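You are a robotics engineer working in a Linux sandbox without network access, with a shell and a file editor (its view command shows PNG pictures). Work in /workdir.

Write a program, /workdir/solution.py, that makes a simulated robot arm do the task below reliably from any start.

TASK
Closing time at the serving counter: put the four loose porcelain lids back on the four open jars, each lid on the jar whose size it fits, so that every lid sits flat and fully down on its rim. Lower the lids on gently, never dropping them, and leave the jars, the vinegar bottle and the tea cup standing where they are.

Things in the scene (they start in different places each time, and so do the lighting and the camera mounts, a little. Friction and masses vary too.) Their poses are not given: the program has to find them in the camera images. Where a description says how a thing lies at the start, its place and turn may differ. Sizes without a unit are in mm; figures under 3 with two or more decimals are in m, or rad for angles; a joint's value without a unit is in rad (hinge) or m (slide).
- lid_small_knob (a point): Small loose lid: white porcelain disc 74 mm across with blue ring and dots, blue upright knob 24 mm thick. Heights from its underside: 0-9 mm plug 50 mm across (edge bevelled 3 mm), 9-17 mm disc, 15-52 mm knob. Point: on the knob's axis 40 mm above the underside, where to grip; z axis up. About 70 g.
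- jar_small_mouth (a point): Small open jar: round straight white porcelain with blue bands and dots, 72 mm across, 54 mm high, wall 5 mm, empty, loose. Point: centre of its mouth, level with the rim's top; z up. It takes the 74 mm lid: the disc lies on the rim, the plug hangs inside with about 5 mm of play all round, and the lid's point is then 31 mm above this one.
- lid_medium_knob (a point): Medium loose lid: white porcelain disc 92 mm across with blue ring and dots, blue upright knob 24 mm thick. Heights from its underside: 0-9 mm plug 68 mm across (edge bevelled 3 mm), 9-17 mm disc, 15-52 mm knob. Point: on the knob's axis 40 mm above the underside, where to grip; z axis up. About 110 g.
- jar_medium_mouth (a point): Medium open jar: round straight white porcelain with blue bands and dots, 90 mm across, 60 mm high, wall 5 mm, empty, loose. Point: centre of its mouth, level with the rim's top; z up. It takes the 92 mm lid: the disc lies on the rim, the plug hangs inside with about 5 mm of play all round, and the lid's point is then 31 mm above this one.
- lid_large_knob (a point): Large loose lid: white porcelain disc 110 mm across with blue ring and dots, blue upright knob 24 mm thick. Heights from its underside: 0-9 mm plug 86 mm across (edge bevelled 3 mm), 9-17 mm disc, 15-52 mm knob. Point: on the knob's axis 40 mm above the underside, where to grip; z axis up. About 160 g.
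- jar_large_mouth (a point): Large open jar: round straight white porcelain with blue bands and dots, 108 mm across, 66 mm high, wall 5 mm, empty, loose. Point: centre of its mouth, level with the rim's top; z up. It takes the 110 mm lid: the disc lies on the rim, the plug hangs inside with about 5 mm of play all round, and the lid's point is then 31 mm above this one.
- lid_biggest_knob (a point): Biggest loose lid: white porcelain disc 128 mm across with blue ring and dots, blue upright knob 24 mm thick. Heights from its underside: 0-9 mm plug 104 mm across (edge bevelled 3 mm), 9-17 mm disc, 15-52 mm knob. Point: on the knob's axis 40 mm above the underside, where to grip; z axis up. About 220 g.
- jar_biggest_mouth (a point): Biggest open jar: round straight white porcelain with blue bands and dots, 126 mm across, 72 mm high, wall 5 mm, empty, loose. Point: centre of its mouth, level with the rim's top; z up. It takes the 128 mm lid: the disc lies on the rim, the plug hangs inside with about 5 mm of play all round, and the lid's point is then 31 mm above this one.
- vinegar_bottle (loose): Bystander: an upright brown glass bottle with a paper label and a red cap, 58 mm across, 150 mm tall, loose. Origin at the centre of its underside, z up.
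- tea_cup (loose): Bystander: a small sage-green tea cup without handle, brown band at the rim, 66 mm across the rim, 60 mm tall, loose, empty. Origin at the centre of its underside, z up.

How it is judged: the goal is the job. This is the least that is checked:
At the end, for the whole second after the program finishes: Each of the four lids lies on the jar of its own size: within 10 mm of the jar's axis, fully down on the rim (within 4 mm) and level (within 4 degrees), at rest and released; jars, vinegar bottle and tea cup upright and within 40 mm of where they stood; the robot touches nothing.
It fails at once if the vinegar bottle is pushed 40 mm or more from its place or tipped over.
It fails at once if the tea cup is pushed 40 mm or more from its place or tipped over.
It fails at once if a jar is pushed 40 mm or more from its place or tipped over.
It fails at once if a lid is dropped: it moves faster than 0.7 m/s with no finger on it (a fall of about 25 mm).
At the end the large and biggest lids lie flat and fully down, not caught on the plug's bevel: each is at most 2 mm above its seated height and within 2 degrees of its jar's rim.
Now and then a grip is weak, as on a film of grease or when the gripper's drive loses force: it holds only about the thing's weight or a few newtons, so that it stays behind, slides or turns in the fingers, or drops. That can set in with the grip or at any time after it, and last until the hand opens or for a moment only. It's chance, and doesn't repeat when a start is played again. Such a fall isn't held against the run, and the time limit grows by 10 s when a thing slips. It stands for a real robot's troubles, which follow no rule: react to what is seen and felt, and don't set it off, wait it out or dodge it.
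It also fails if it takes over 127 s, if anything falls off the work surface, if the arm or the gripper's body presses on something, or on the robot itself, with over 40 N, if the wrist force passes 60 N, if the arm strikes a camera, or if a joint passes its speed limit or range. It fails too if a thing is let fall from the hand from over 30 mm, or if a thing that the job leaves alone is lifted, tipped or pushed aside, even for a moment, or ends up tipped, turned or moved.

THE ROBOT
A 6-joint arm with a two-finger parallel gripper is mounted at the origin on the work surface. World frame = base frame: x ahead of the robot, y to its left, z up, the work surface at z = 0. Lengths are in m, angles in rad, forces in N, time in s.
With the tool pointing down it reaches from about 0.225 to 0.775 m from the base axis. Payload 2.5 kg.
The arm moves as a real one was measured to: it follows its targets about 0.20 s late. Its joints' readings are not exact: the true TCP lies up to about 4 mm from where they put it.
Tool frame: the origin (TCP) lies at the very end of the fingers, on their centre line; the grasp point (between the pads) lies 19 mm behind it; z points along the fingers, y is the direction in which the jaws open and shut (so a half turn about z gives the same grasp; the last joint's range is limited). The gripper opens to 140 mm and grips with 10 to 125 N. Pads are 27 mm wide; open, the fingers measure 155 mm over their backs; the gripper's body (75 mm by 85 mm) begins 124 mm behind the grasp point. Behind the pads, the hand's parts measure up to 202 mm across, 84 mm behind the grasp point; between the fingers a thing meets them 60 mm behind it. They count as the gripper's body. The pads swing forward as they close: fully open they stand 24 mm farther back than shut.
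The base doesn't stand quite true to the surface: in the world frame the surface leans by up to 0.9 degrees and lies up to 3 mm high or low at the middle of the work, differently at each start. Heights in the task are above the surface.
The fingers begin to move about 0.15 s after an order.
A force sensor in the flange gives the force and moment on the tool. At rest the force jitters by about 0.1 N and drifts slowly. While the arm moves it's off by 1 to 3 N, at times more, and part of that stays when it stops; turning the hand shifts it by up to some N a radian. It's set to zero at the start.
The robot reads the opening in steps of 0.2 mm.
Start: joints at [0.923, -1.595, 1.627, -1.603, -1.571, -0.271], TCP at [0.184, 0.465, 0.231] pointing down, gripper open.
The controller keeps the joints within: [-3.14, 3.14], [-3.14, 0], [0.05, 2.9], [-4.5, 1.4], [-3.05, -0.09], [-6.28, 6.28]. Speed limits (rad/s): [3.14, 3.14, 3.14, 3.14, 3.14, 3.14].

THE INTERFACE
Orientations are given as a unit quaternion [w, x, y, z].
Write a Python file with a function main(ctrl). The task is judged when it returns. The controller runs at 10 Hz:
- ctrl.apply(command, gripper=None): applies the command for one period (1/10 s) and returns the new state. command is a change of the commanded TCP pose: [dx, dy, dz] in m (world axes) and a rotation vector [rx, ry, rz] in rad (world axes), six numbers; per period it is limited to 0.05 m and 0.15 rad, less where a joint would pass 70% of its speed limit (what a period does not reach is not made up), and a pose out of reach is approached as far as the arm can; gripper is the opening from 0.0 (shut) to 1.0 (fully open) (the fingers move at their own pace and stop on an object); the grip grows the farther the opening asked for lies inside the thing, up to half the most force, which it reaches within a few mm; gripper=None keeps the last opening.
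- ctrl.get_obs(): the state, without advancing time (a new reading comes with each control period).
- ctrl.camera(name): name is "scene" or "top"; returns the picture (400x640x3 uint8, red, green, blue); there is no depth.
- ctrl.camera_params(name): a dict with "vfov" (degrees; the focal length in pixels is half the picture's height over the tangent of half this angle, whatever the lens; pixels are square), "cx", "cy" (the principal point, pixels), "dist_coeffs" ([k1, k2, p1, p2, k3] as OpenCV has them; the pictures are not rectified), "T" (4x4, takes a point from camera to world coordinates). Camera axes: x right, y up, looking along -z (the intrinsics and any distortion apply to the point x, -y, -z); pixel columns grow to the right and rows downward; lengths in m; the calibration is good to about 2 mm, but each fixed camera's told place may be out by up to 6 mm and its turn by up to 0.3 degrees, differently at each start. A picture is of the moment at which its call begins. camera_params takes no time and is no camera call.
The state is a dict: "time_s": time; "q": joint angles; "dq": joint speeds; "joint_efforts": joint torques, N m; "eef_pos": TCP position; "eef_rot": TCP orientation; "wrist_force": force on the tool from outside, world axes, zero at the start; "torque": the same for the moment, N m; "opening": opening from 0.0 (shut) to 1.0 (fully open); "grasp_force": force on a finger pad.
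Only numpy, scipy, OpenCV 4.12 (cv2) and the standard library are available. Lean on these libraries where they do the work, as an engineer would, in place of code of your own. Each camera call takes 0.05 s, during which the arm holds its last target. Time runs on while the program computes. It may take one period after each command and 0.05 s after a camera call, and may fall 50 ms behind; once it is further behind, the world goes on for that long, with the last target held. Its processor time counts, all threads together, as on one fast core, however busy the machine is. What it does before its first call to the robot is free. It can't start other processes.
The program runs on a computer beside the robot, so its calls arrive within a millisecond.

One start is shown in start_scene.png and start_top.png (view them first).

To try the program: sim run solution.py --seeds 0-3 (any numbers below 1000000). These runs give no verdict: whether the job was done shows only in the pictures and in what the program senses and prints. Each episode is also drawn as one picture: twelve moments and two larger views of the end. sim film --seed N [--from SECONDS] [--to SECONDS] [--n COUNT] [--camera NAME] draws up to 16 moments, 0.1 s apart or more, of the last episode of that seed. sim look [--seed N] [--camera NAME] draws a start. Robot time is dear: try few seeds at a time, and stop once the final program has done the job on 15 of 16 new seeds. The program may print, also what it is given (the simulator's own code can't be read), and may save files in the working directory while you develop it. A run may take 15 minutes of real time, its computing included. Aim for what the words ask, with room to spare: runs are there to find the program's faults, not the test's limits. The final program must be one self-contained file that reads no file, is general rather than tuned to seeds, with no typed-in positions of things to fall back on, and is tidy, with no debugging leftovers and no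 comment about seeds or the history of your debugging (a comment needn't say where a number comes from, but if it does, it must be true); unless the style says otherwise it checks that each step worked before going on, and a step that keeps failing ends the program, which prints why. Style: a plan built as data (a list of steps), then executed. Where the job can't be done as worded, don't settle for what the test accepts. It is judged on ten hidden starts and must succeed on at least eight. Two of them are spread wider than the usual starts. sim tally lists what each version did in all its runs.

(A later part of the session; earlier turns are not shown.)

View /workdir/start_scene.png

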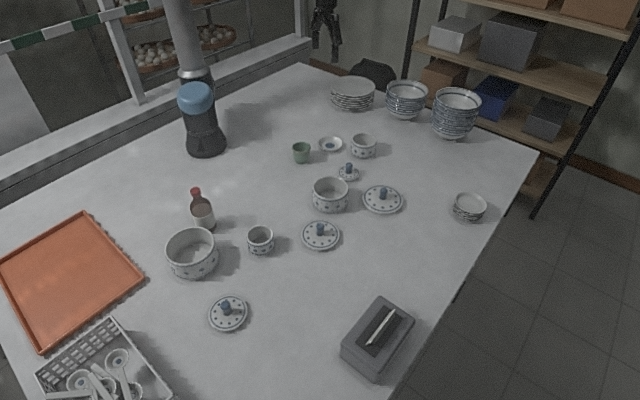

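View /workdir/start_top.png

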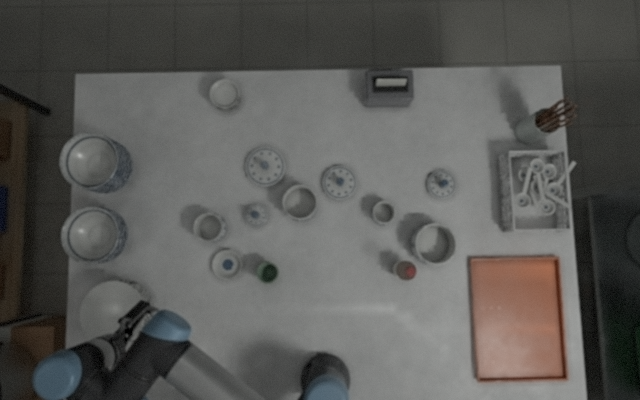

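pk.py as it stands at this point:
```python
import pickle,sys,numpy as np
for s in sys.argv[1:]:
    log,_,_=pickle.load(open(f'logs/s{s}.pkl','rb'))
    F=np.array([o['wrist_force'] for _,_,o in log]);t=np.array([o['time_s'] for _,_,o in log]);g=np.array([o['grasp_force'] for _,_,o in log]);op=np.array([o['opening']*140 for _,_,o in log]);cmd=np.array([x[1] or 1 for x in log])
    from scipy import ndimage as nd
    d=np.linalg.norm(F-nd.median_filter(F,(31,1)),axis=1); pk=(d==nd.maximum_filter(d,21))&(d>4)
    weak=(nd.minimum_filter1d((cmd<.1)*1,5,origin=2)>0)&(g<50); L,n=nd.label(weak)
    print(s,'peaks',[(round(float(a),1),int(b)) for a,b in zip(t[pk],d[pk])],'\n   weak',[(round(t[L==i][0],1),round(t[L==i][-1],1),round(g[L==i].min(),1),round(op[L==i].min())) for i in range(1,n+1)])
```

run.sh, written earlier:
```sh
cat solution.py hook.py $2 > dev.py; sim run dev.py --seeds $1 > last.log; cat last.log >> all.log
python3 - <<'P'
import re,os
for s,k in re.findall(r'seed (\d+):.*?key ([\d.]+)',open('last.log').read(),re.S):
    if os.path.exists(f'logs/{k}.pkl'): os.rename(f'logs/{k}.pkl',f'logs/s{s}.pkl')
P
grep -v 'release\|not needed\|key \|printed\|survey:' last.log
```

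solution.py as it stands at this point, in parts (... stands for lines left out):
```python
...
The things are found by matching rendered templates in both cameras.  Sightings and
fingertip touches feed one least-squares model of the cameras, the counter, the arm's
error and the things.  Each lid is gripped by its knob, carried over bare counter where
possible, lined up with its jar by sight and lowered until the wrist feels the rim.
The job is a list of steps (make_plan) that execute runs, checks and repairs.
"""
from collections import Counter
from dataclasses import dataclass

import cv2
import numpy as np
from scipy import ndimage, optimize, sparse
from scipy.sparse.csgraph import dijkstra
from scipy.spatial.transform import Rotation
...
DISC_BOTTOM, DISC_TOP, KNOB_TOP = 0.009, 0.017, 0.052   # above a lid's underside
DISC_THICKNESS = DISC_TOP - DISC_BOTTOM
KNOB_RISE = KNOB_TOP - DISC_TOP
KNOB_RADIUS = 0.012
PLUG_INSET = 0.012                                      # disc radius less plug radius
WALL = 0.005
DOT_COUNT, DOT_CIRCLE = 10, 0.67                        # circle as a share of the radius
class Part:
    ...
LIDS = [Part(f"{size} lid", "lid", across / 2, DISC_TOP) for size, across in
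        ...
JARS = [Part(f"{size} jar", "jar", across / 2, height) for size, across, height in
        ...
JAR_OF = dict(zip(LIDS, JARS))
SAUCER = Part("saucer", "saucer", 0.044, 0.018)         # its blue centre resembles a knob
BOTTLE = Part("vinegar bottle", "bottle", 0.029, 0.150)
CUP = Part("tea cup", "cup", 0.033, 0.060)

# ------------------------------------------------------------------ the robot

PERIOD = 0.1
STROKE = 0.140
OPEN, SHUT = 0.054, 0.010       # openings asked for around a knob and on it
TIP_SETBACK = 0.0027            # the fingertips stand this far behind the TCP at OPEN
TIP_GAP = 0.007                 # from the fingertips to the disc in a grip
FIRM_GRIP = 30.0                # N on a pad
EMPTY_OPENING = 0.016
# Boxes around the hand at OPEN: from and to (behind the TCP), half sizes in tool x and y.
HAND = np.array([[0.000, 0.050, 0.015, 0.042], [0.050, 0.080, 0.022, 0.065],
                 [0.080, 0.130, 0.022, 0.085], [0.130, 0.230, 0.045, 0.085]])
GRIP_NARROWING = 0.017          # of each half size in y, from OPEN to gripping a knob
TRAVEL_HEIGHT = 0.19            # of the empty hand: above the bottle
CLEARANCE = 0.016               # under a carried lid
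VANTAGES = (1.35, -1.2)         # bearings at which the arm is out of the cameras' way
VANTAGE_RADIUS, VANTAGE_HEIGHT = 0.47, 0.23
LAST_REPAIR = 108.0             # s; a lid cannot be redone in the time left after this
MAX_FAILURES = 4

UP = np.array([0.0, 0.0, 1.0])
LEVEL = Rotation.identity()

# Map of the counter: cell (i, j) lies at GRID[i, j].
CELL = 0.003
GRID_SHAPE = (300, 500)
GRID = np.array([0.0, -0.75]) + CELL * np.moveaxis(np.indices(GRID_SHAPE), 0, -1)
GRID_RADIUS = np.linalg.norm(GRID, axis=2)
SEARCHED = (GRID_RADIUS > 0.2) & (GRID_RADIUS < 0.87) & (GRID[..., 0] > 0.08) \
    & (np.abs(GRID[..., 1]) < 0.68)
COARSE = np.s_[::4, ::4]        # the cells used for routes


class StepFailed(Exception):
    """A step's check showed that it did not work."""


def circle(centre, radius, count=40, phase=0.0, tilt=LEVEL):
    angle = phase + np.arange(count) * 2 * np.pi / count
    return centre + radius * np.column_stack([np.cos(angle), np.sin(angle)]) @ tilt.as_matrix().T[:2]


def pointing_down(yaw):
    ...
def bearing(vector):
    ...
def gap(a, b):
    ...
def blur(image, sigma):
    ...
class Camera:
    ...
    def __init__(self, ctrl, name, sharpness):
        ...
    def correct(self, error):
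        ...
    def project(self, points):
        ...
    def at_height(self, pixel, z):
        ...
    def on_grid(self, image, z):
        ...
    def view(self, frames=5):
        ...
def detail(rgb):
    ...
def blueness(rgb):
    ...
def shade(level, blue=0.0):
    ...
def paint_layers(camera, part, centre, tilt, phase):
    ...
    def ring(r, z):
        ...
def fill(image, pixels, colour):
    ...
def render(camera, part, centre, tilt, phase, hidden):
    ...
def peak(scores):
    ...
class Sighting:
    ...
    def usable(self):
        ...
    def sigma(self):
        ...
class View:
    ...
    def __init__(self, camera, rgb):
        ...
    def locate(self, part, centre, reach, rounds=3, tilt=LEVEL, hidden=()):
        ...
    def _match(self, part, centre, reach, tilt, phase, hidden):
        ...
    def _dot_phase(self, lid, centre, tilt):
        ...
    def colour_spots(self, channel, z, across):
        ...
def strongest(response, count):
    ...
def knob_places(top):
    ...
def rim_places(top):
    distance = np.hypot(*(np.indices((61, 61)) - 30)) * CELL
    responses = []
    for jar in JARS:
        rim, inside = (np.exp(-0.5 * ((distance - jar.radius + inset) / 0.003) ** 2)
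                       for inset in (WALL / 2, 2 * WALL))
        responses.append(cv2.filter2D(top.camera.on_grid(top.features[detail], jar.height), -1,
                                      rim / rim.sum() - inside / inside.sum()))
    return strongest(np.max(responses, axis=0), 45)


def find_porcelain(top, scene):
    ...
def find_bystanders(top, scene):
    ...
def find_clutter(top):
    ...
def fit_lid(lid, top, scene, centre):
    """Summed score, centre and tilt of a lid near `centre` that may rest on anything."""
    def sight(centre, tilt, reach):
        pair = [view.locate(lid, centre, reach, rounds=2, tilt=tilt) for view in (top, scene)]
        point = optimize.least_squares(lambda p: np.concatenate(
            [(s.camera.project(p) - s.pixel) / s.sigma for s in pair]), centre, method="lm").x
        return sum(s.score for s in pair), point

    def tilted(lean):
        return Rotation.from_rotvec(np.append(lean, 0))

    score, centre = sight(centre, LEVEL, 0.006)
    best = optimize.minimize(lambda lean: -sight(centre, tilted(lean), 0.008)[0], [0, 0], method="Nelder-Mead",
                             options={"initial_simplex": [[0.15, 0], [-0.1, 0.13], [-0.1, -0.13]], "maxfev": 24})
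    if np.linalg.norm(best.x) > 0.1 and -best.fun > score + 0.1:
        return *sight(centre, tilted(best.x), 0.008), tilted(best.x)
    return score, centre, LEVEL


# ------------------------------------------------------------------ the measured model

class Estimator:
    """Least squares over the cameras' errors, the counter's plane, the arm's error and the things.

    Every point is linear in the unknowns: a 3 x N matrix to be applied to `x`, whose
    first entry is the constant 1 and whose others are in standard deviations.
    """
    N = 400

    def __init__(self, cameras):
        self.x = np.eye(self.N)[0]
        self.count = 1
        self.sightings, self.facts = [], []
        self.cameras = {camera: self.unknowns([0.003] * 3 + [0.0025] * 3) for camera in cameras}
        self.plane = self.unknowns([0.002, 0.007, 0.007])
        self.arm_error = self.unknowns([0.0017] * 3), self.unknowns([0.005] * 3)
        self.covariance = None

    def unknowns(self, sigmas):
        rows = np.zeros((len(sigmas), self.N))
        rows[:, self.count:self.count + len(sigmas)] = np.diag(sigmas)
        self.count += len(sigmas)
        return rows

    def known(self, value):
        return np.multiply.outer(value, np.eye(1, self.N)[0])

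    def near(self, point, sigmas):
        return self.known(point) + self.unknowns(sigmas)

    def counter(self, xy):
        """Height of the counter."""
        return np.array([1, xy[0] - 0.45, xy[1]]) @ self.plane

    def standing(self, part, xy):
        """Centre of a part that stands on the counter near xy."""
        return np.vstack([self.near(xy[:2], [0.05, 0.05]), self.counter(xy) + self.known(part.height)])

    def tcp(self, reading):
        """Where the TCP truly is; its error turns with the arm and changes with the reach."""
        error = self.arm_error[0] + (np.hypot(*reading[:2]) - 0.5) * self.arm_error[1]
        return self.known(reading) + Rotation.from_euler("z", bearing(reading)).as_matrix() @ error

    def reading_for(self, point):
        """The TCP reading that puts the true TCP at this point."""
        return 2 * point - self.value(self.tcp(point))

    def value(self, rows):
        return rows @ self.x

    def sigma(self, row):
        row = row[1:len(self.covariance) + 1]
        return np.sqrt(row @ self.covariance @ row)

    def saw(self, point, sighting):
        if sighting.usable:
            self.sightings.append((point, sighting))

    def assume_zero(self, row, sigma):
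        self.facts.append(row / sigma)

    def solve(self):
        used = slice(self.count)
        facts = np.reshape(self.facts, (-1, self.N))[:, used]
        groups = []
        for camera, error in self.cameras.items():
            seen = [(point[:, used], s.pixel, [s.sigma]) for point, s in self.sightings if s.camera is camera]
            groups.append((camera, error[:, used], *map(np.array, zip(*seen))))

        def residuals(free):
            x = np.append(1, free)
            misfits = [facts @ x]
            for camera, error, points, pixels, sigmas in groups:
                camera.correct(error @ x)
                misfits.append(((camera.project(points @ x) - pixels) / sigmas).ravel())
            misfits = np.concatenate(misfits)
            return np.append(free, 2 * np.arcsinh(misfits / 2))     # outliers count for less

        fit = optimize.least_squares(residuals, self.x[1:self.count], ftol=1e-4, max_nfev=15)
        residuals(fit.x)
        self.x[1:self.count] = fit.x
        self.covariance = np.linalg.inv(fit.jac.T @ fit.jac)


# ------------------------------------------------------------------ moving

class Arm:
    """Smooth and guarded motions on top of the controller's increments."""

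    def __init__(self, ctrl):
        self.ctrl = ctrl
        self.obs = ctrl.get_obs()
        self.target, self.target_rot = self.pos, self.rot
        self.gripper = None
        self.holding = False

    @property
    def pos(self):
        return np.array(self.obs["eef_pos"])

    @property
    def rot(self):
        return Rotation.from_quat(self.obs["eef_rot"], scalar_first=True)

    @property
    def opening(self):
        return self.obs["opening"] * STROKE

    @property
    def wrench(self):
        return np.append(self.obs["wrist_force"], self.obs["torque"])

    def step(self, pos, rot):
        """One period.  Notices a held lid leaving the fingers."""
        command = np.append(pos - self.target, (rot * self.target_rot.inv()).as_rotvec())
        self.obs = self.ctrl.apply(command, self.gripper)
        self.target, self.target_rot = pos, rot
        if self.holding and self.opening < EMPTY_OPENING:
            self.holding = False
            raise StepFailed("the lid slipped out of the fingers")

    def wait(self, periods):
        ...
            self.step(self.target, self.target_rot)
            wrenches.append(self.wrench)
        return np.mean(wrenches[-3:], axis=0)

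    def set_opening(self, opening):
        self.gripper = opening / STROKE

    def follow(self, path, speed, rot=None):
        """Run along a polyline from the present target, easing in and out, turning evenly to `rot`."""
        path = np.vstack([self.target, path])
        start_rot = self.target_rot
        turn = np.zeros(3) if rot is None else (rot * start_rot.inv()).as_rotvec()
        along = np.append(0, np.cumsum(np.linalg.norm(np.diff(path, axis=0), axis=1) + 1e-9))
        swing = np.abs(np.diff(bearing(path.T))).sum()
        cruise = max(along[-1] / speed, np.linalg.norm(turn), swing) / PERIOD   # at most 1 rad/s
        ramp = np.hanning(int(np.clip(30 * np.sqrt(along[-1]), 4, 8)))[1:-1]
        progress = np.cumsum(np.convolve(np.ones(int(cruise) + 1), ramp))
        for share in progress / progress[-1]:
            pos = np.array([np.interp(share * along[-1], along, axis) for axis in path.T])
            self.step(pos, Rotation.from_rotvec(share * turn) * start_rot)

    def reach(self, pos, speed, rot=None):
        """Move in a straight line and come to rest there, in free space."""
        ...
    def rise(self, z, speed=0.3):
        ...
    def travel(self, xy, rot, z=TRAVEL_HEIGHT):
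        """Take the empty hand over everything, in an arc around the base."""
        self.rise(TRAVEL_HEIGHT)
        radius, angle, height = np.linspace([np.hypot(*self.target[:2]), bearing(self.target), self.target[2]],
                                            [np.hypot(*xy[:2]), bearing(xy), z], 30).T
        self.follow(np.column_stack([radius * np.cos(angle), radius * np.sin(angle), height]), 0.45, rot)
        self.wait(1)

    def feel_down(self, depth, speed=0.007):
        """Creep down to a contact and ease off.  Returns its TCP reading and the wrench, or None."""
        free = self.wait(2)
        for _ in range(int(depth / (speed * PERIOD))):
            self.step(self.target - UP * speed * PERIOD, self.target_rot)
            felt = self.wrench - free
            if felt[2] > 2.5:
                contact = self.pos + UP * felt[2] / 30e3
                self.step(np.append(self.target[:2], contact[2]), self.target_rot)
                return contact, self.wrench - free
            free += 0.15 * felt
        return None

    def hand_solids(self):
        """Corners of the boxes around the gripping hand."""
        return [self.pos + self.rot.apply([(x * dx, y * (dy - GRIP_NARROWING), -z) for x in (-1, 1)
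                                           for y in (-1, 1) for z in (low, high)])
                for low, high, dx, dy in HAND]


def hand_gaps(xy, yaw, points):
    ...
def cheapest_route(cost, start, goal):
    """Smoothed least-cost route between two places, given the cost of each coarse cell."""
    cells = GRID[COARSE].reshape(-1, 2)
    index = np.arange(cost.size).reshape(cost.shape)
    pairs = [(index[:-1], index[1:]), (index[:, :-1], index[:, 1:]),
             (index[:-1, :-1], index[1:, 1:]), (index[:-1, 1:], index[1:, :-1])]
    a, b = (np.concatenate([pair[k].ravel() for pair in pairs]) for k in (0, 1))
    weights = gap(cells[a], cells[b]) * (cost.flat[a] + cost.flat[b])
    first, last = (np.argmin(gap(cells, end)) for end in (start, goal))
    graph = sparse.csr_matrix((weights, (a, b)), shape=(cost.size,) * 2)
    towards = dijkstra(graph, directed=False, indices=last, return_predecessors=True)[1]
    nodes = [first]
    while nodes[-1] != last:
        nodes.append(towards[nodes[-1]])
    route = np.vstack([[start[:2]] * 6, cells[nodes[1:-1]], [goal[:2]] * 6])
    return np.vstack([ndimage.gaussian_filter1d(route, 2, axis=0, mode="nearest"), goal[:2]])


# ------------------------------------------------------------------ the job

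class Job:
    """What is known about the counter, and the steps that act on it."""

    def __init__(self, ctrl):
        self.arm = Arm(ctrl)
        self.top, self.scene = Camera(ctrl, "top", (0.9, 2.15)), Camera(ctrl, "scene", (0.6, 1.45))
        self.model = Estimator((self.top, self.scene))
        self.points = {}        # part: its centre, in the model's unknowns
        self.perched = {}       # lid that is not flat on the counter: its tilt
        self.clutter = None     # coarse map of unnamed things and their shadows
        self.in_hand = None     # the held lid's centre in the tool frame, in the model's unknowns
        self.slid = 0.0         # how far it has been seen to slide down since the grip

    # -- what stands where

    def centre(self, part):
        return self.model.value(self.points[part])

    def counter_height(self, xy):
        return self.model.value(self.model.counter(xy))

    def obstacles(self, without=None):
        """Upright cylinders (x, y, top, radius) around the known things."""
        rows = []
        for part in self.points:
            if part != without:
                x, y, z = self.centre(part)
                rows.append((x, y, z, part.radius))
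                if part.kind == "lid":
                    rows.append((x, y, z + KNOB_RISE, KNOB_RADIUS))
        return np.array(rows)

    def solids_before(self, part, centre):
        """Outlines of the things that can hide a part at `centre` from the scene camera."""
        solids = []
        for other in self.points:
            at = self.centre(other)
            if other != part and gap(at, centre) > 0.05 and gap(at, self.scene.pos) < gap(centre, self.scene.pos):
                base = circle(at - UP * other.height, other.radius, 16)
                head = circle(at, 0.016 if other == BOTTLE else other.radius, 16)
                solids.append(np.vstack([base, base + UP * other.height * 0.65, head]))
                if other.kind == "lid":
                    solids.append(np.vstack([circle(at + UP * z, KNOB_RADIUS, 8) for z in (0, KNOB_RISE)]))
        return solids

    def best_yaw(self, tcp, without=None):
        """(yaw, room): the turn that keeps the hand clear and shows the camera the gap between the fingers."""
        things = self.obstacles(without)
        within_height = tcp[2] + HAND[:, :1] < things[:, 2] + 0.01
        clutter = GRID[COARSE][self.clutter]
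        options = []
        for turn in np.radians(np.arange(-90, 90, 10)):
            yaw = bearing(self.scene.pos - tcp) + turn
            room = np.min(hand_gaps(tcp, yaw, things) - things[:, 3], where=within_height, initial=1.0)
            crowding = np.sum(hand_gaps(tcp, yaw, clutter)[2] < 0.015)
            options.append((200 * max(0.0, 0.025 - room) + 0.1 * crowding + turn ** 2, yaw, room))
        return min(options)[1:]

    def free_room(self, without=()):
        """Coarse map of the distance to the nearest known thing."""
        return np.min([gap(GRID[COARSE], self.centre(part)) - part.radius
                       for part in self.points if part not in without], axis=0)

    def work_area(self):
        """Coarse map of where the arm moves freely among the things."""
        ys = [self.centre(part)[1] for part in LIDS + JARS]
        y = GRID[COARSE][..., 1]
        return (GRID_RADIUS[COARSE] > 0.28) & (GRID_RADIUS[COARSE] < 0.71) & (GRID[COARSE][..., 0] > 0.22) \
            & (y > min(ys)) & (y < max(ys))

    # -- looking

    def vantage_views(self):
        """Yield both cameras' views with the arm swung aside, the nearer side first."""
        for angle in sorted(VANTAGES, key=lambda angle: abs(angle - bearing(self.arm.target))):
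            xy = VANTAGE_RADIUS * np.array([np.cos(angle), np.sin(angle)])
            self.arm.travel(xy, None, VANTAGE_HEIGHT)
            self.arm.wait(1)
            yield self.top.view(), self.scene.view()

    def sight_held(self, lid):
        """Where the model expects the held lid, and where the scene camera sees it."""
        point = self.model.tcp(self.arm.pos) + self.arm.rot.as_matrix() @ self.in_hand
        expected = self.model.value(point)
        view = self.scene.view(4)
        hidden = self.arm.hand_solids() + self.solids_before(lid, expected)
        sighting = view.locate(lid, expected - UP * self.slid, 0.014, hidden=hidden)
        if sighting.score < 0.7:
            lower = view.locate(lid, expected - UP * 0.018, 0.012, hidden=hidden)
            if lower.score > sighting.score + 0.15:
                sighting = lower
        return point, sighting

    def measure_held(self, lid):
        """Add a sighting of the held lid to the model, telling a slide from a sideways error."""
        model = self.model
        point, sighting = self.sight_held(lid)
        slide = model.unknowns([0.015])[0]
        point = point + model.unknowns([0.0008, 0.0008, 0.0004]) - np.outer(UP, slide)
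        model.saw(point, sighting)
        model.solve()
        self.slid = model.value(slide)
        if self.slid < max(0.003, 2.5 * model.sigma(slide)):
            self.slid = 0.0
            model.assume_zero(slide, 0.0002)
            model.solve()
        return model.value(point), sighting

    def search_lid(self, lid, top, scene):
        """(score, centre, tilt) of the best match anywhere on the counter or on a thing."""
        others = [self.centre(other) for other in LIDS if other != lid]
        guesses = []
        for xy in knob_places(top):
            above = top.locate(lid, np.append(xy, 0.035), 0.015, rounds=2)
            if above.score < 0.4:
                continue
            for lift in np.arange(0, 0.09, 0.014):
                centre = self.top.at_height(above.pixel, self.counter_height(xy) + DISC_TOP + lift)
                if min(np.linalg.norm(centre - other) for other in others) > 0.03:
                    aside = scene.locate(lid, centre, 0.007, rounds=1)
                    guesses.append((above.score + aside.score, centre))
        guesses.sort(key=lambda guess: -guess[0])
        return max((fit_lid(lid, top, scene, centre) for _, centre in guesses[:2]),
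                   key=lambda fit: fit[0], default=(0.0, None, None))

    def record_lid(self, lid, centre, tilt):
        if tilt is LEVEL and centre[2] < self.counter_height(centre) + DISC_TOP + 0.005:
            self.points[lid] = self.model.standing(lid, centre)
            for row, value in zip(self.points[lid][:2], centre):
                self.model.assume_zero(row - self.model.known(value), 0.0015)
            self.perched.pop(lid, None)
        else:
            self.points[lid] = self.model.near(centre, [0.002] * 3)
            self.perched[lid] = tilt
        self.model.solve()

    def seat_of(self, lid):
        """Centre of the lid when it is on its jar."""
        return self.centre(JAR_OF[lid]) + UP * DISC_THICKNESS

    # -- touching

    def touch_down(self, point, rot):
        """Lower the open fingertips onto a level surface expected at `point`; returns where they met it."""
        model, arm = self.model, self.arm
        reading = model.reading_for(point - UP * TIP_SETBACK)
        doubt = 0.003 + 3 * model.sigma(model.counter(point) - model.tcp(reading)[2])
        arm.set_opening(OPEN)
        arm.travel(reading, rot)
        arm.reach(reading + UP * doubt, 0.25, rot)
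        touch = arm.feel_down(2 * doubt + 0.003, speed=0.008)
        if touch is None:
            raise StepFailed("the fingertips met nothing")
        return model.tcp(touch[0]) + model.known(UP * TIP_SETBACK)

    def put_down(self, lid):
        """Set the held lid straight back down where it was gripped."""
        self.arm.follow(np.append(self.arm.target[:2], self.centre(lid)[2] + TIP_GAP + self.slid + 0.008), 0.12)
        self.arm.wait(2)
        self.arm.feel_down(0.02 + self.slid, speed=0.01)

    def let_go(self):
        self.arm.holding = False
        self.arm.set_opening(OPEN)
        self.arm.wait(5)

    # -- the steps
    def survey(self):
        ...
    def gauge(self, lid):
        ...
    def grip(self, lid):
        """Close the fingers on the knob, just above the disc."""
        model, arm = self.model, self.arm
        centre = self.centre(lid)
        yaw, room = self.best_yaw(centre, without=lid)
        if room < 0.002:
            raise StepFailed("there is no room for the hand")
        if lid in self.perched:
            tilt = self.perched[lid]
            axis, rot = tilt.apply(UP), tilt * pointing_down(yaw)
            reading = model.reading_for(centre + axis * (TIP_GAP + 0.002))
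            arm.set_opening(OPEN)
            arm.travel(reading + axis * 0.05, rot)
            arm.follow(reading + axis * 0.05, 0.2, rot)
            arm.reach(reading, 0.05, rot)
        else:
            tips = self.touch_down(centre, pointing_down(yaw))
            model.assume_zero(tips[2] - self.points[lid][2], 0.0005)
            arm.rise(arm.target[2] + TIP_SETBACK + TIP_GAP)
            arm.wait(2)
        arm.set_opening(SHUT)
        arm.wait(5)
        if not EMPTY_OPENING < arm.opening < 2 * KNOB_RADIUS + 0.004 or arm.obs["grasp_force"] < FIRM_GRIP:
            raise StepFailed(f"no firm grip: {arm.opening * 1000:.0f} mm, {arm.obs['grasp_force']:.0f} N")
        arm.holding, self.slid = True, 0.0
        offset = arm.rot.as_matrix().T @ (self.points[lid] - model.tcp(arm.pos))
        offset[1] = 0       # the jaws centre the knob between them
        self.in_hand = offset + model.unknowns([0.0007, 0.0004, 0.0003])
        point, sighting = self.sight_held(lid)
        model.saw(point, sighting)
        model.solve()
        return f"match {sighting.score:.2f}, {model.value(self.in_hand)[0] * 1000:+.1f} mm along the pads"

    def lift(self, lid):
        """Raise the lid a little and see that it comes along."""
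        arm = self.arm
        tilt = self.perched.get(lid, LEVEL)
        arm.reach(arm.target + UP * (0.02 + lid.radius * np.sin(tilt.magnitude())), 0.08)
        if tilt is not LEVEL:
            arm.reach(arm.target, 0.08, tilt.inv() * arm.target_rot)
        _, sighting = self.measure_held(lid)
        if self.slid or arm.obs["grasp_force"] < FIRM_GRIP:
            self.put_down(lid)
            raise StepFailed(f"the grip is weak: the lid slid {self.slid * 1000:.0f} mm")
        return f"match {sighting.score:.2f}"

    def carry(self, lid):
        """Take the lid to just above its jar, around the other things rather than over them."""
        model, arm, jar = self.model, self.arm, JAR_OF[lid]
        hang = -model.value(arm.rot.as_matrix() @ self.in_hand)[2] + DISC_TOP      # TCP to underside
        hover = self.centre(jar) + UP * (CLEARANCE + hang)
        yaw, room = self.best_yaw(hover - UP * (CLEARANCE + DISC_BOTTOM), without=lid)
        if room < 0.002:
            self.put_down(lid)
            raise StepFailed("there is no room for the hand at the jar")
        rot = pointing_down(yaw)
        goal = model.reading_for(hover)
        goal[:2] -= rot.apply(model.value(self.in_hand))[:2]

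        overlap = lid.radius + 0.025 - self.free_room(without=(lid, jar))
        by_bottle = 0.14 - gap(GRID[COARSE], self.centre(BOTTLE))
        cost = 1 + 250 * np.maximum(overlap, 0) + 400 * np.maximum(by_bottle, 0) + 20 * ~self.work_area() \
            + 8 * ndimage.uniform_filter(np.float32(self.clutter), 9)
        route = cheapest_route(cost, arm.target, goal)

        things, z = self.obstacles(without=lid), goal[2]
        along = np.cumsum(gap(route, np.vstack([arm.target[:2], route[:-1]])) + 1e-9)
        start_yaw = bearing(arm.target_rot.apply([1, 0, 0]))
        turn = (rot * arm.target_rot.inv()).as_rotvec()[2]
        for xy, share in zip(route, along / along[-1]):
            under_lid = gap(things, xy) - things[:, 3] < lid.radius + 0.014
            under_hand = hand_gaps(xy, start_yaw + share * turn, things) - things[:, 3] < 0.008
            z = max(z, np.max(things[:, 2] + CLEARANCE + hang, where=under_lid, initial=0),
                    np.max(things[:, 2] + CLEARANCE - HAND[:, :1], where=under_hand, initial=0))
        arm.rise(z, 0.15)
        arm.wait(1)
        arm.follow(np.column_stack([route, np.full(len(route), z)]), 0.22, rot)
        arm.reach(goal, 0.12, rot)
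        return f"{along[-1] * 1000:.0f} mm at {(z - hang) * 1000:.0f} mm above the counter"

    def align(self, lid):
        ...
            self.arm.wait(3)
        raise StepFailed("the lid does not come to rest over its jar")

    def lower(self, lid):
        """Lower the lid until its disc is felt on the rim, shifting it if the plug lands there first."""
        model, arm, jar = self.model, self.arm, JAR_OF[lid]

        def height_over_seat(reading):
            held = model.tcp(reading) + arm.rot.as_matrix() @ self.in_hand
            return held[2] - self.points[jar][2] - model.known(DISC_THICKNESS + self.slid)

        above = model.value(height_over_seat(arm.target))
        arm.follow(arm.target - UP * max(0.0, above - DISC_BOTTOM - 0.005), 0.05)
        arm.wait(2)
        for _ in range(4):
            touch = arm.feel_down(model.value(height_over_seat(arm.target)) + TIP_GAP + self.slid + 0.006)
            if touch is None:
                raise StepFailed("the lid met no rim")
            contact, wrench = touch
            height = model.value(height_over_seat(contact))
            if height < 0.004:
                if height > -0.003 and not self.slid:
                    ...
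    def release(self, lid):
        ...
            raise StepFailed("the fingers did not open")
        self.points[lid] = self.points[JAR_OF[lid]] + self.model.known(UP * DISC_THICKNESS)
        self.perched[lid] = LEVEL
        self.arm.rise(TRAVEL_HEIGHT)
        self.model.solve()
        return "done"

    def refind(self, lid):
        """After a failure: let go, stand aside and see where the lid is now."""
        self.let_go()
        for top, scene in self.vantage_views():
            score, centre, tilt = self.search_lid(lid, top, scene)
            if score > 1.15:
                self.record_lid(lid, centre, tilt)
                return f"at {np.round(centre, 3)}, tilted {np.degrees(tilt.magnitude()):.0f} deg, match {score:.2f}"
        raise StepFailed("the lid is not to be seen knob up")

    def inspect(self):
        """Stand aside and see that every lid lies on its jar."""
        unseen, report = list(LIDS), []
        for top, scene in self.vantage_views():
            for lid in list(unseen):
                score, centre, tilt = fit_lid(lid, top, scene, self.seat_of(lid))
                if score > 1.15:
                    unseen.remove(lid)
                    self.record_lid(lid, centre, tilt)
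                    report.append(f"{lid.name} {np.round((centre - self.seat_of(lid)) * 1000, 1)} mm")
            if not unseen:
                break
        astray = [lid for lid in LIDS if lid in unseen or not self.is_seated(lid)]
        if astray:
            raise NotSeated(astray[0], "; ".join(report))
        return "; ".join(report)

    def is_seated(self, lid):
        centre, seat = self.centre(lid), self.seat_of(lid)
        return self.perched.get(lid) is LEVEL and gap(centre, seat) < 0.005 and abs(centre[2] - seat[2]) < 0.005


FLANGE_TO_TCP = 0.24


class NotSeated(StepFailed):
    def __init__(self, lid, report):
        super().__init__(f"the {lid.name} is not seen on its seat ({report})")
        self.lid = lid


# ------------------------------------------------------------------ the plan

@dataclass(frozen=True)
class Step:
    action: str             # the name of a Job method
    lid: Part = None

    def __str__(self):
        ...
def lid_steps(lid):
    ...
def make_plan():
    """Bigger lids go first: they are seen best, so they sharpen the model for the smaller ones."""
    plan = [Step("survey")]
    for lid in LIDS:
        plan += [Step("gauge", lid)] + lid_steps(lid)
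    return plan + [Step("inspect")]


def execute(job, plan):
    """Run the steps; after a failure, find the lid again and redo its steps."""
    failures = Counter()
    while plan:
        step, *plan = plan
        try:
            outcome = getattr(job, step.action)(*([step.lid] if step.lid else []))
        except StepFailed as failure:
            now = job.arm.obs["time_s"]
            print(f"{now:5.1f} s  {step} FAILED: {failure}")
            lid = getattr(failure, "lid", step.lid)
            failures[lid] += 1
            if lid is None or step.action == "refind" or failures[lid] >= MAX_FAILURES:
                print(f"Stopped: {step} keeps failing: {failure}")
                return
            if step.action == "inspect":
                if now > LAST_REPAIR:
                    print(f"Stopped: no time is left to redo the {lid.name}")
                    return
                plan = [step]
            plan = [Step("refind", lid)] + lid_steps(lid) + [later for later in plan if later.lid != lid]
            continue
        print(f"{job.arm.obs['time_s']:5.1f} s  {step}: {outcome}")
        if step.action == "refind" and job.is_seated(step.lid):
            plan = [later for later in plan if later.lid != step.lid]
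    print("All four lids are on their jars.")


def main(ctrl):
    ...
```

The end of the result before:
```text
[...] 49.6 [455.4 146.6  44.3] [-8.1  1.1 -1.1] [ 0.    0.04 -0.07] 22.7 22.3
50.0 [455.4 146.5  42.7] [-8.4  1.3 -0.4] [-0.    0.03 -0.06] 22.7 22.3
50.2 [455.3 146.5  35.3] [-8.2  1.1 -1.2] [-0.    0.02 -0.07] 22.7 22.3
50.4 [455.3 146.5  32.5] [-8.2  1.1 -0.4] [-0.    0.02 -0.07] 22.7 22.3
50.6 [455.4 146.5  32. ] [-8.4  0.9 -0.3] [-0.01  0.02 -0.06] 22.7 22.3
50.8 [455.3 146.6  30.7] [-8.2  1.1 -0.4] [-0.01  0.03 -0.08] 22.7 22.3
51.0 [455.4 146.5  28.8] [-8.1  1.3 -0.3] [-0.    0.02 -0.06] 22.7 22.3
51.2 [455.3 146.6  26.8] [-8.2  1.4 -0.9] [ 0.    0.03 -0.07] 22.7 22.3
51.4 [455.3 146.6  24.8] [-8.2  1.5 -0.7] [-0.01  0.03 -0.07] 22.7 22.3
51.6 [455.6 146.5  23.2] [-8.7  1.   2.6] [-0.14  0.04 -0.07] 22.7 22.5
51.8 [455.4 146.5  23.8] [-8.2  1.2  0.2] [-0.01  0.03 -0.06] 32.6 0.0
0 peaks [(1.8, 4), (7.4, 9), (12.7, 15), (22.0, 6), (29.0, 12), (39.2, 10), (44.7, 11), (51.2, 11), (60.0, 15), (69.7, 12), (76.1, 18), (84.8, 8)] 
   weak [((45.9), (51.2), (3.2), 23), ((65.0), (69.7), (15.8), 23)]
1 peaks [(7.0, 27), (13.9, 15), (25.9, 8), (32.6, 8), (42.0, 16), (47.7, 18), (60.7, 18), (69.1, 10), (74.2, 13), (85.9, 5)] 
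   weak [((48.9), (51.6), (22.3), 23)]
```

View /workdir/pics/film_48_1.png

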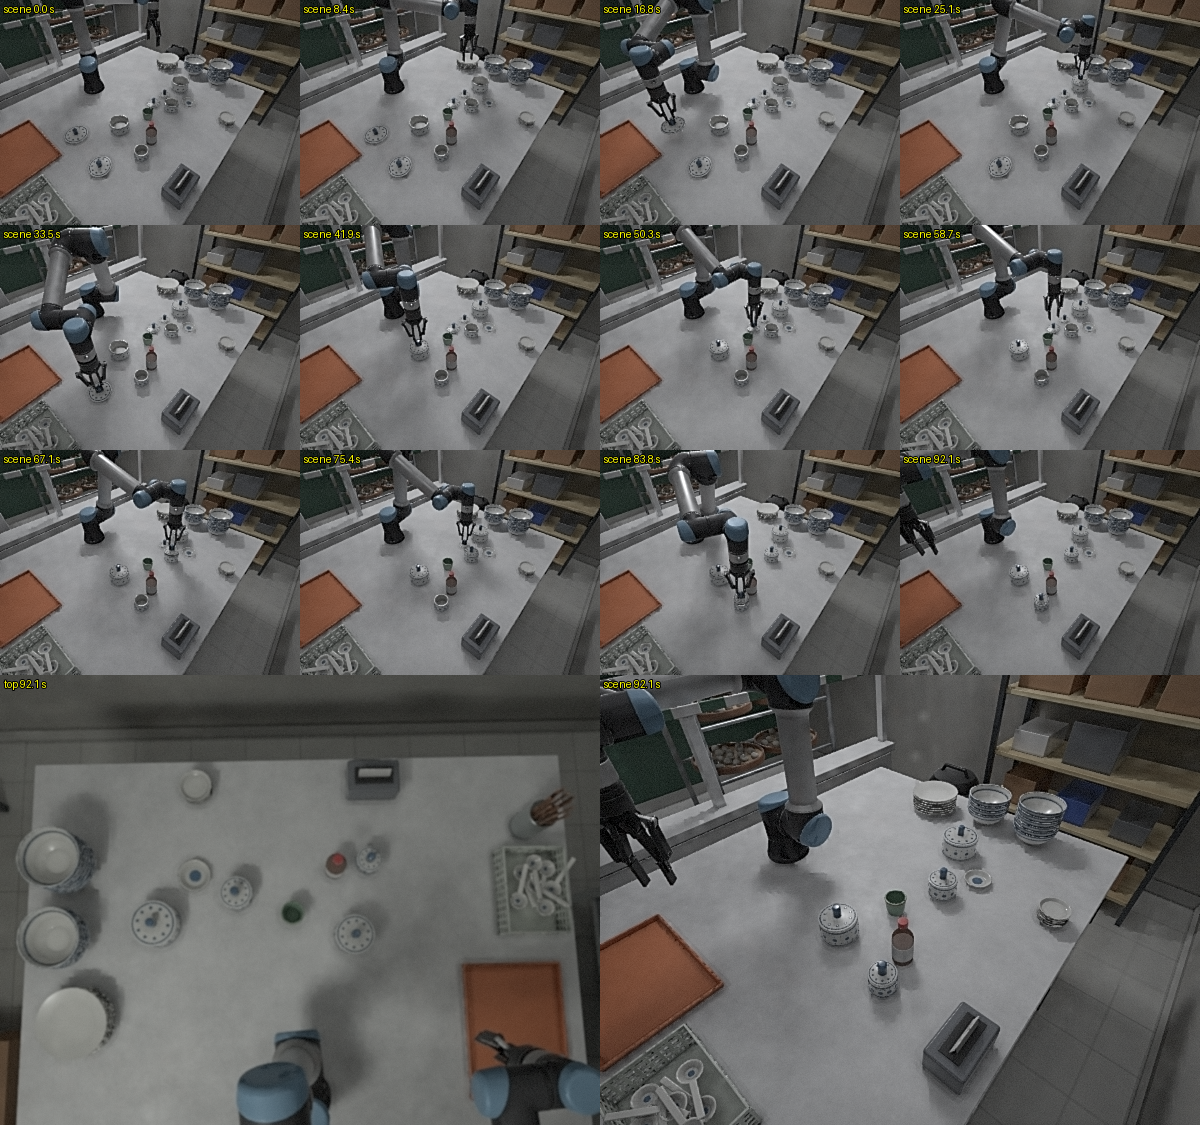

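```bash
cd /workdir; python3 - <<'E'
s=open('solution.py').read()
def rep(a,b,n=1):
    global s
    assert s.count(a)>=1,a
    s=s.replace(a,b)
def between(a,b,new):
    global s
    i=s.index(a); j=s.index(b,i); s=s[:i]+new+s[j:]
rep("CLEARANCE = 0.016               # under a carried lid","CLEARANCE = 0.032               # under a carried lid: more than its knob can slide in the fingers")
rep("MAX_FAILURES = 4","MAX_FAILURES = 6                # for one lid")
rep("STROKE = 0.140\n","STROKE = 0.140\nFLANGE_TO_TCP = 0.24\n")
rep('''    """A step's check showed that it did not work."""
''','''    """A step's check showed that it did not work; `lid` names the one to redo, if not the step's own."""

    def __init__(self, reason, lid=None):
        super().__init__(reason)
        self.lid = lid
''')
between("FLANGE_TO_TCP = 0.24\n\n\nclass NotSeated","# ------------------------------------------------------------------ the plan","")
rep('''        self.holding = False

    @property
    def pos''','''        self.holding = False
        self.faltered = False   # the grip has been weak at some time since it was taken

    @property
    def pos''')
rep('''    @property
    def wrench''','''    @property
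    def firm(self):
        return self.obs["grasp_force"] > FIRM_GRIP

    @property
    def wrench''')
rep('''        if self.holding and self.opening < EMPTY''','''        self.faltered |= self.holding and not self.firm
        if self.holding and self.opening < EMPTY''')
rep("def follow(self, path, speed, rot=None):","def follow(self, path, speed, rot=None, check=None):")
rep('''            self.step(pos, Rotation.from_rotvec(share * turn) * start_rot)
''','''            self.step(pos, Rotation.from_rotvec(share * turn) * start_rot)
            if check:
                check()
''')
between("    def feel_down","    def hand_solids",'''    def feel_down(self, depth, speed=0.007):
        """Creep down to a contact and ease off.  Returns its TCP reading and the wrench, or None."""
        free = self.wait(2)
        for _ in range(int(depth / (speed * PERIOD))):
            self.step(self.target - UP * speed * PERIOD, self.target_rot)
            felt = self.wrench - free
            if felt[2] > 2.0:
                contact = self.pos + UP * felt[2] / 40e3
                self.step(np.append(self.target[:2], contact[2] + 0.001), self.target_rot)
                felt = max(felt, self.wrench - free, key=lambda wrench: wrench[2])
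                self.step(np.append(self.target[:2], contact[2]), self.target_rot)
                return contact, felt
            free += 0.1 * felt      # follow the sensor's drift
        return None

''')
rep('''        self.slid = 0.0         # how far it has been seen to slide down since the grip
''','''        self.slid = 0.0         # how far it has been seen to slide down since the grip
        self.seen_well = False  # the last sighting of it would have shown a slide
''')
rep('''    def obstacles(self''','''    def held_point(self, reading):
        """Centre of the held lid, but for any slide, with the TCP at this reading."""
        return self.model.tcp(reading) + self.arm.rot.as_matrix() @ self.in_hand

    def obstacles(self''')
rep('''    def solids_before(self''','''    def things_under(self, lid, centre, margin):
        """The obstacles that come within `margin` of lying under the lid."""
        things = self.obstacles(without=lid)
        return things[gap(things, centre) - things[:, 3] < lid.radius + margin]

    def solids_before(self''')
rep("point = self.model.tcp(self.arm.pos) + self.arm.rot.as_matrix() @ self.in_hand","point = self.held_point(self.arm.pos)")
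rep('''        self.slid = model.value(slide)
''','''        self.slid, self.seen_well = model.value(slide), sighting.score > 0.55
''')
rep('''    def record_lid(self, lid, centre, tilt):
        if tilt is LEVEL and centre[2] < self.counter_height(centre) + DISC_TOP + 0.005:
''','''    def recheck_jars(self, top, scene):
        """Find again any open jar that a falling lid has nudged."""
        for lid, jar in JAR_OF.items():
            centre = self.centre(jar)
            if all(gap(self.centre(other), centre) > jar.radius for other in LIDS):
                above = top.locate(jar, centre, 0.03)
                aside = scene.locate(jar, above.centre, 0.006, hidden=self.solids_before(jar, centre))
                if above.usable and aside.usable and min(gap(s.centre, centre) for s in (above, aside)) > 0.003:
                    self.points[jar] = self.model.standing(jar, above.centre)
                    self.model.saw(self.points[jar], above)
                    self.model.saw(self.points[jar], aside)
                    self.model.solve()

    def record_lid(self, lid, centre, tilt, sigma=0.0015):
        if tilt is LEVEL and centre[2] < self.counter_height(centre) + DISC_TOP + 0.005:
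''')
rep("self.model.known(value), 0.0015)","self.model.known(value), sigma)")
rep("for lid, jar in JAR_OF.items():\n            centre = self.centre(jar)","for jar in JARS:\n            centre = self.centre(jar)")
rep('''        arm.travel(reading, rot)
        arm.reach(reading + UP * doubt, 0.25, rot)
        touch = arm.feel_down(2 * doubt + 0.003, speed=0.008)
''','''        if gap(arm.target, reading) > 0.008 or (rot * arm.target_rot.inv()).magnitude() > 0.2:
            arm.travel(reading, rot)
        arm.reach(reading + UP * doubt, 0.25, rot)
        touch = arm.feel_down(2 * doubt + 0.003)
''')
between("    def put_down","    def let_go",'''    def approach(self, drop, margin):
        """Lower the held lid most of the way to a contact `drop` below, unless it may have slid unseen.

        Returns the drop that is left.
        """
        arm = self.arm
        quick = max(0.0, drop - margin - (0 if self.seen_well and not arm.faltered else 0.025))
        if quick:
            arm.follow(arm.target - UP * quick, 0.07)
            arm.wait(1)
        return drop - quick

    def set_down(self, lid):
        """Lower the held lid onto what is under it.  Returns its centre if that is bare counter."""
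        self.arm.wait(3)
        centre, _ = self.measure_held(lid)
        counter = self.counter_height(centre)
        under = self.things_under(lid, centre, 0.0)
        drop = self.approach(centre[2] - DISC_TOP - np.max(under[:, 2], initial=counter), 0.006)
        if len(under):
            self.arm.feel_down(drop + DISC_TOP + TIP_GAP, speed=0.012)
            return None
        self.arm.feel_down(drop + 0.004, speed=0.012)
        return np.append(centre[:2], counter + DISC_TOP)

''')
between("        if not EMPTY_OPENING < arm.opening","        offset = arm.rot",'''        if not EMPTY_OPENING < arm.opening < 2 * KNOB_RADIUS + 0.004:
            raise StepFailed(f"the fingers missed the knob: they are {arm.opening * 1000:.0f} mm apart")
        arm.holding, arm.faltered, self.slid = True, False, 0.0
''')
rep('''        model.solve()
        return f"match {sighting.score:.2f}, {model.value(self.in_hand)[0] * 1000:+.1f} mm along the pads"''','''        model.solve()
        if not arm.firm:
            raise StepFailed("the grip is weak")
        return f"match {sighting.score:.2f}"''')
rep('''        if self.slid or arm.obs["grasp_force"] < FIRM_GRIP:
            self.put_down(lid)
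''','''        if self.slid or arm.faltered:
''')
rep('''            self.put_down(lid)
            raise StepFailed("there is no room for the hand at''','''            raise StepFailed("there is no room for the hand at''')
rep('''        arm.rise(z, 0.15)
        arm.wait(1)
        arm.follow(np.column_stack([route, np.full(len(route), z)]), 0.22, rot)
''','''
        def check_grip():
            """A weakened grip is taken anew at the first bare place."""
            if arm.faltered and not len(self.things_under(lid, arm.target, 0.012)):
                raise StepFailed("the grip went weak on the way")

        arm.follow(np.append(arm.target[:2], max(z, arm.target[2])), 0.15, check=check_grip)
        arm.follow(np.column_stack([route, np.full(len(route), z)]), 0.22, rot, check_grip)
''')
between("        def height_over_seat","            if touch is None:\n                raise StepFailed(\"the lid met",'''        def height_over_seat(reading):
            return self.held_point(reading)[2] - self.points[jar][2] - model.known(DISC_THICKNESS + self.slid)

        self.approach(model.value(height_over_seat(arm.target)), DISC_BOTTOM + 0.005)
        for _ in range(4):
            touch = arm.feel_down(model.value(height_over_seat(arm.target)) + TIP_GAP + self.slid + 0.006)
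''')
rep("if height > -0.003 and not self.slid:","if height > -0.004 and not (self.slid or arm.faltered):")
between("    def refind","    def inspect",'''    def recover(self, lid):
        """After a failure: set the lid down if it is still held, and find out where it is now."""
        centre = None
        if self.arm.holding:
            with suppress(StepFailed):      # if it slips out meanwhile, it is searched for below
                centre = self.set_down(lid)
        self.let_go()
        if centre is not None:
            self.record_lid(lid, centre, LEVEL, sigma=0.003)
            return "set down on the counter"
        for top, scene in self.vantage_views():
            score, centre, tilt = self.search_lid(lid, top, scene)
            if score > LID_FOUND:
                self.record_lid(lid, centre, tilt)
                self.recheck_jars(top, scene)
                return f"at {np.round(centre, 3)}, tilted {np.degrees(tilt.magnitude()):.0f} deg, match {score:.2f}"
        raise StepFailed("the lid is not to be seen with its knob up")

''')
rep("if score > 1.15:","if score > LID_FOUND:")
rep("LAST_REPAIR =","LID_FOUND = 1.15                # least sum of both cameras' match scores\nLAST_REPAIR =")
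rep("from dataclasses","from contextlib import suppress\nfrom dataclasses")
between("        astray = [lid","# ------------------------------------------------------------------ the plan",'''        for lid in LIDS:
            if lid in unseen or not self.is_seated(lid, 0.007):
                raise StepFailed(f"the {lid.name} is not seen on its seat ({'; '.join(report)})", lid)
        return "; ".join(report)


''')
rep('''    # -- touching
''','''    def is_seated(self, lid, play):
        """Whether the lid was last seen level, down on its jar and within `play` of its axis."""
        centre, seat = self.centre(lid), self.seat_of(lid)
        return self.perched.get(lid) is LEVEL and gap(centre, seat) < play and abs(centre[2] - seat[2]) < 0.005

    # -- touching
''')
rep('getattr(failure, "lid", step.lid)','failure.lid or step.lid')
rep('"refind"','"recover"'); rep("job.is_seated(step.lid)","job.is_seated(step.lid, 0.0035)")
rep("after a failure, find the lid again and redo its steps","after a failure, recover the lid and redo its steps")
open('solution.py','w').write(s)
s=open('hook.py').read()
s=s.replace("    P={n:","""    T=[]; fd=Arm.feel_down
    def feel(self,*a,**k):
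        r=fd(self,*a,**k); T.append((self.obs['time_s'],self.holding,r)); return r
    Arm.feel_down=feel; spy.ims.append(T)
    P={n:""")
open('hook.py','w').write(s)
E
bash run.sh 2-5; python3 pk.py 2 3 4 5 | sed 's/np.float64//g'
```

```text
seed 2: ran (84.94 s, 3.04 s of it while the program computed)
  peaks (forces smoothed over 0.04 s; joint_speed as a share of its limit): {'wrist_N': 36.99, 'joint_speed': 0.43}
     10.6 s  gauge biggest lid: touched the counter 124 mm from the jar
     16.6 s  grip biggest lid: match 0.93
     17.6 s  lift biggest lid: match 0.92
     21.1 s  carry biggest lid: 230 mm at 104 mm above the counter
     21.6 s  align biggest lid: match 0.92, corrected by [-0.  -0.9] mm
     24.9 s  lower biggest lid: felt the rim -0.9 mm from where it was expected
     32.0 s  gauge large lid: touched the counter 115 mm from the jar
     37.9 s  grip large lid: match 0.92
     38.9 s  lift large lid: match 0.93
     42.4 s  carry large lid: 208 mm at 95 mm above the counter
     42.8 s  align large lid: match 0.89, corrected by [0.1 0. ] mm
     46.2 s  lower large lid: felt the rim -1.6 mm from where it was expected
     53.4 s  grip medium lid: match 0.79
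     54.4 s  lift medium lid: match 0.79
     59.4 s  carry medium lid: 581 mm at 89 mm above the counter
     59.8 s  align medium lid: match 0.88, corrected by [ 0.9 -0.5] mm
     63.0 s  lower medium lid: felt the rim +0.1 mm from where it was expected
     69.4 s  grip small lid: match 0.71
     70.5 s  lift small lid: match 0.72
     75.0 s  carry small lid: 472 mm at 88 mm above the counter
     75.4 s  align small lid: match 0.57, corrected by [-0.3 -0. ] mm
     78.5 s  lower small lid: felt the rim +0.9 mm from where it was expected
     81.9 s  inspect: biggest lid [ 0.2  0.1 -0.1] mm; large lid [ 1.  -0.4  0.1] mm; medium lid [-0.5 -0.2  0.2] mm; small lid [ 0.7 -1.2 -2.1] mm
    All four lids are on their jars.
seed 3: ran (91.17 s, 2.67 s of it while the program computed)
  peaks (forces smoothed over 0.04 s; joint_speed as a share of its limit): {'wrist_N': 9.93, 'joint_speed': 0.47}
      9.4 s  gauge biggest lid: touched the counter 131 mm from the jar
     15.4 s  grip biggest lid: match 0.90
     16.4 s  lift biggest lid FAILED: the grip is weak: the lid slid 5 mm
     19.3 s  recover biggest lid: set down on the counter
     22.2 s  grip biggest lid: match 0.92
     23.2 s  lift biggest lid: match 0.93
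     29.0 s  carry biggest lid: 724 mm at 107 mm above the counter
     29.4 s  align biggest lid: match 0.76, corrected by [0.2 1. ] mm
     32.9 s  lower biggest lid: felt the rim -2.2 mm from where it was expected
     39.3 s  grip large lid: match 0.85
     40.3 s  lift large lid: match 0.80
     46.4 s  carry large lid: 794 mm at 95 mm above the counter
     46.9 s  align large lid: match 0.88, corrected by [-0.3 -1.4] mm
     50.1 s  lower large lid: felt the rim -0.8 mm from where it was expected
     57.5 s  grip medium lid: match 0.75
     58.6 s  lift medium lid: match 0.70
     62.6 s  carry medium lid: 310 mm at 94 mm above the counter
     63.1 s  align medium lid: match 0.75, corrected by [-0.2  0.4] mm
     66.2 s  lower medium lid: felt the rim +0.9 mm from where it was expected
     72.8 s  grip small lid: match 0.77
     73.8 s  lift small lid: match 0.77
     77.7 s  carry small lid: 340 mm at 86 mm above the counter
     78.2 s  align small lid: match 0.52, corrected by [-0.2  0.1] mm
     84.7 s  lower small lid: felt the rim +0.0 mm from where it was expected
     88.4 s  inspect: biggest lid [ 0.4 -1.7 -1.5] mm; large lid [-0.3 -0.1 -0.5] mm; medium lid [ 0.2  0.2 -0.4] mm; small lid [ 0.2 -1.2 -1.9] mm
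    All four lids are on their jars.
seed 4: ran (75.42 s, 3.02 s of it while the program computed)
  peaks (forces smoothed over 0.04 s; joint_speed as a share of its limit): {'wrist_N': 17.01, 'joint_speed': 0.46}
      8.9 s  gauge biggest lid: touched the counter 123 mm from the jar
     15.2 s  grip biggest lid: match 0.92
     16.2 s  lift biggest lid: match 0.90
     20.8 s  carry biggest lid: 480 mm at 110 mm above the counter
     21.2 s  align biggest lid: match 0.93, corrected by [ 1.  -1.1] mm
     24.6 s  lower biggest lid: felt the rim -1.5 mm from where it was expected
     31.1 s  grip large lid: match 0.92
     32.1 s  lift large lid: match 0.91
     35.8 s  carry large lid: 261 mm at 103 mm above the counter
     36.2 s  align large lid: match 0.87, corrected by [-0.2 -0.7] mm
     39.5 s  lower large lid: felt the rim -0.7 mm from where it was expected
     46.5 s  grip medium lid: match 0.87
     47.5 s  lift medium lid: match 0.86
     50.8 s  carry medium lid: 190 mm at 94 mm above the counter
     51.3 s  align medium lid: match 0.70, corrected by [-0.   0.3] mm
     54.5 s  lower medium lid: felt the rim +0.2 mm from where it was expected
     61.1 s  grip small lid: match 0.83
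     62.1 s  lift small lid: match 0.76
     66.2 s  carry small lid: 408 mm at 91 mm above the counter
     66.7 s  align small lid: match 0.64, corrected by [-0.1 -0.3] mm
     69.9 s  lower small lid: felt the rim +0.3 mm from where it was expected
     72.6 s  inspect: biggest lid [ 0.1 -0.3 -0.5] mm; large lid [ 0.6 -0.3  0.3] mm; medium lid [ 0.6  0.2 -0.9] mm; small lid [0.1 0.7 0.6] mm
    All four lids are on their jars.
seed 5: ran (75.87 s, 3.17 s of it while the program computed)
  peaks (forces smoothed over 0.04 s; joint_speed as a share of its limit): {'wrist_N': 23.78, 'joint_speed': 0.43}
      8.3 s  gauge biggest lid: touched the counter 123 mm from the jar
     14.3 s  grip biggest lid: match 0.83
     15.3 s  lift biggest lid: match 0.83
     19.8 s  carry biggest lid: 420 mm at 111 mm above the counter
     20.3 s  align biggest lid: match 0.72, corrected by [-0.5  0.1] mm
     23.7 s  lower biggest lid: felt the rim -1.4 mm from where it was expected
     32.1 s  grip large lid: match 0.92
     33.1 s  lift large lid: match 0.92
     37.1 s  carry large lid: 338 mm at 94 mm above the counter
     37.6 s  align large lid: match 0.90, corrected by [-0.9  0.6] mm
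     40.5 s  lower large lid: felt the rim +2.1 mm from where it was expected
     46.8 s  grip medium lid: match 0.79
     47.8 s  lift medium lid: match 0.75
     51.1 s  carry medium lid: 206 mm at 92 mm above the counter
     51.6 s  align medium lid: match 0.80, corrected by [ 0.1 -0.7] mm
     55.0 s  lower medium lid: felt the rim -1.5 mm from where it was expected
     61.7 s  grip small lid: match 0.81
     62.7 s  lift small lid: match 0.77
     65.6 s  carry small lid: 124 mm at 83 mm above the counter
     66.1 s  align small lid: match 0.74, corrected by [-0.3  0.2] mm
     69.3 s  lower small lid: felt the rim +0.3 mm from where it was expected
     72.5 s  inspect: biggest lid [ 1.8 -2.5 -1.1] mm; large lid [-0.6 -0.3  0.7] mm; medium lid [ 0.7 -1.4  0.2] mm; small lid [-0.4 -0.3 -0.4] mm
    All four lids are on their jars.
seed 2 drawn, picture: /workdir/pics/film_52_2.png
seed 3 drawn, picture: /workdir/pics/film_52_3.png
seed 4 drawn, picture: /workdir/pics/film_52_4.png
seed 5 drawn, picture: /workdir/pics/film_52_5.png
4 run
2 peaks [(9.2, 10), (15.7, 12), (30.8, 35), (36.9, 10), (46.1, 6), (53.2, 12), (62.9, 6), (69.2, 12), (78.4, 7)] 
   weak []
3 peaks [(8.1, 10), (15.2, 12), (18.7, 9), (22.0, 11), (32.8, 4), (39.1, 12), (50.0, 4), (57.4, 19), (66.1, 6), (72.6, 7), (84.6, 8)] 
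   weak [((16.4), (16.4), (20.2), 23)]
4 peaks [(7.6, 11), (14.2, 15), (24.5, 5), (30.1, 7), (39.4, 10), (45.5, 10), (54.4, 7), (60.1, 11), (69.8, 9)] 
   weak []
5 peaks [(7.0, 23), (14.1, 10), (23.6, 6), (31.1, 10), (40.4, 5), (46.6, 9), (54.9, 7), (60.7, 15), (69.2, 9)] 
   weak []
```

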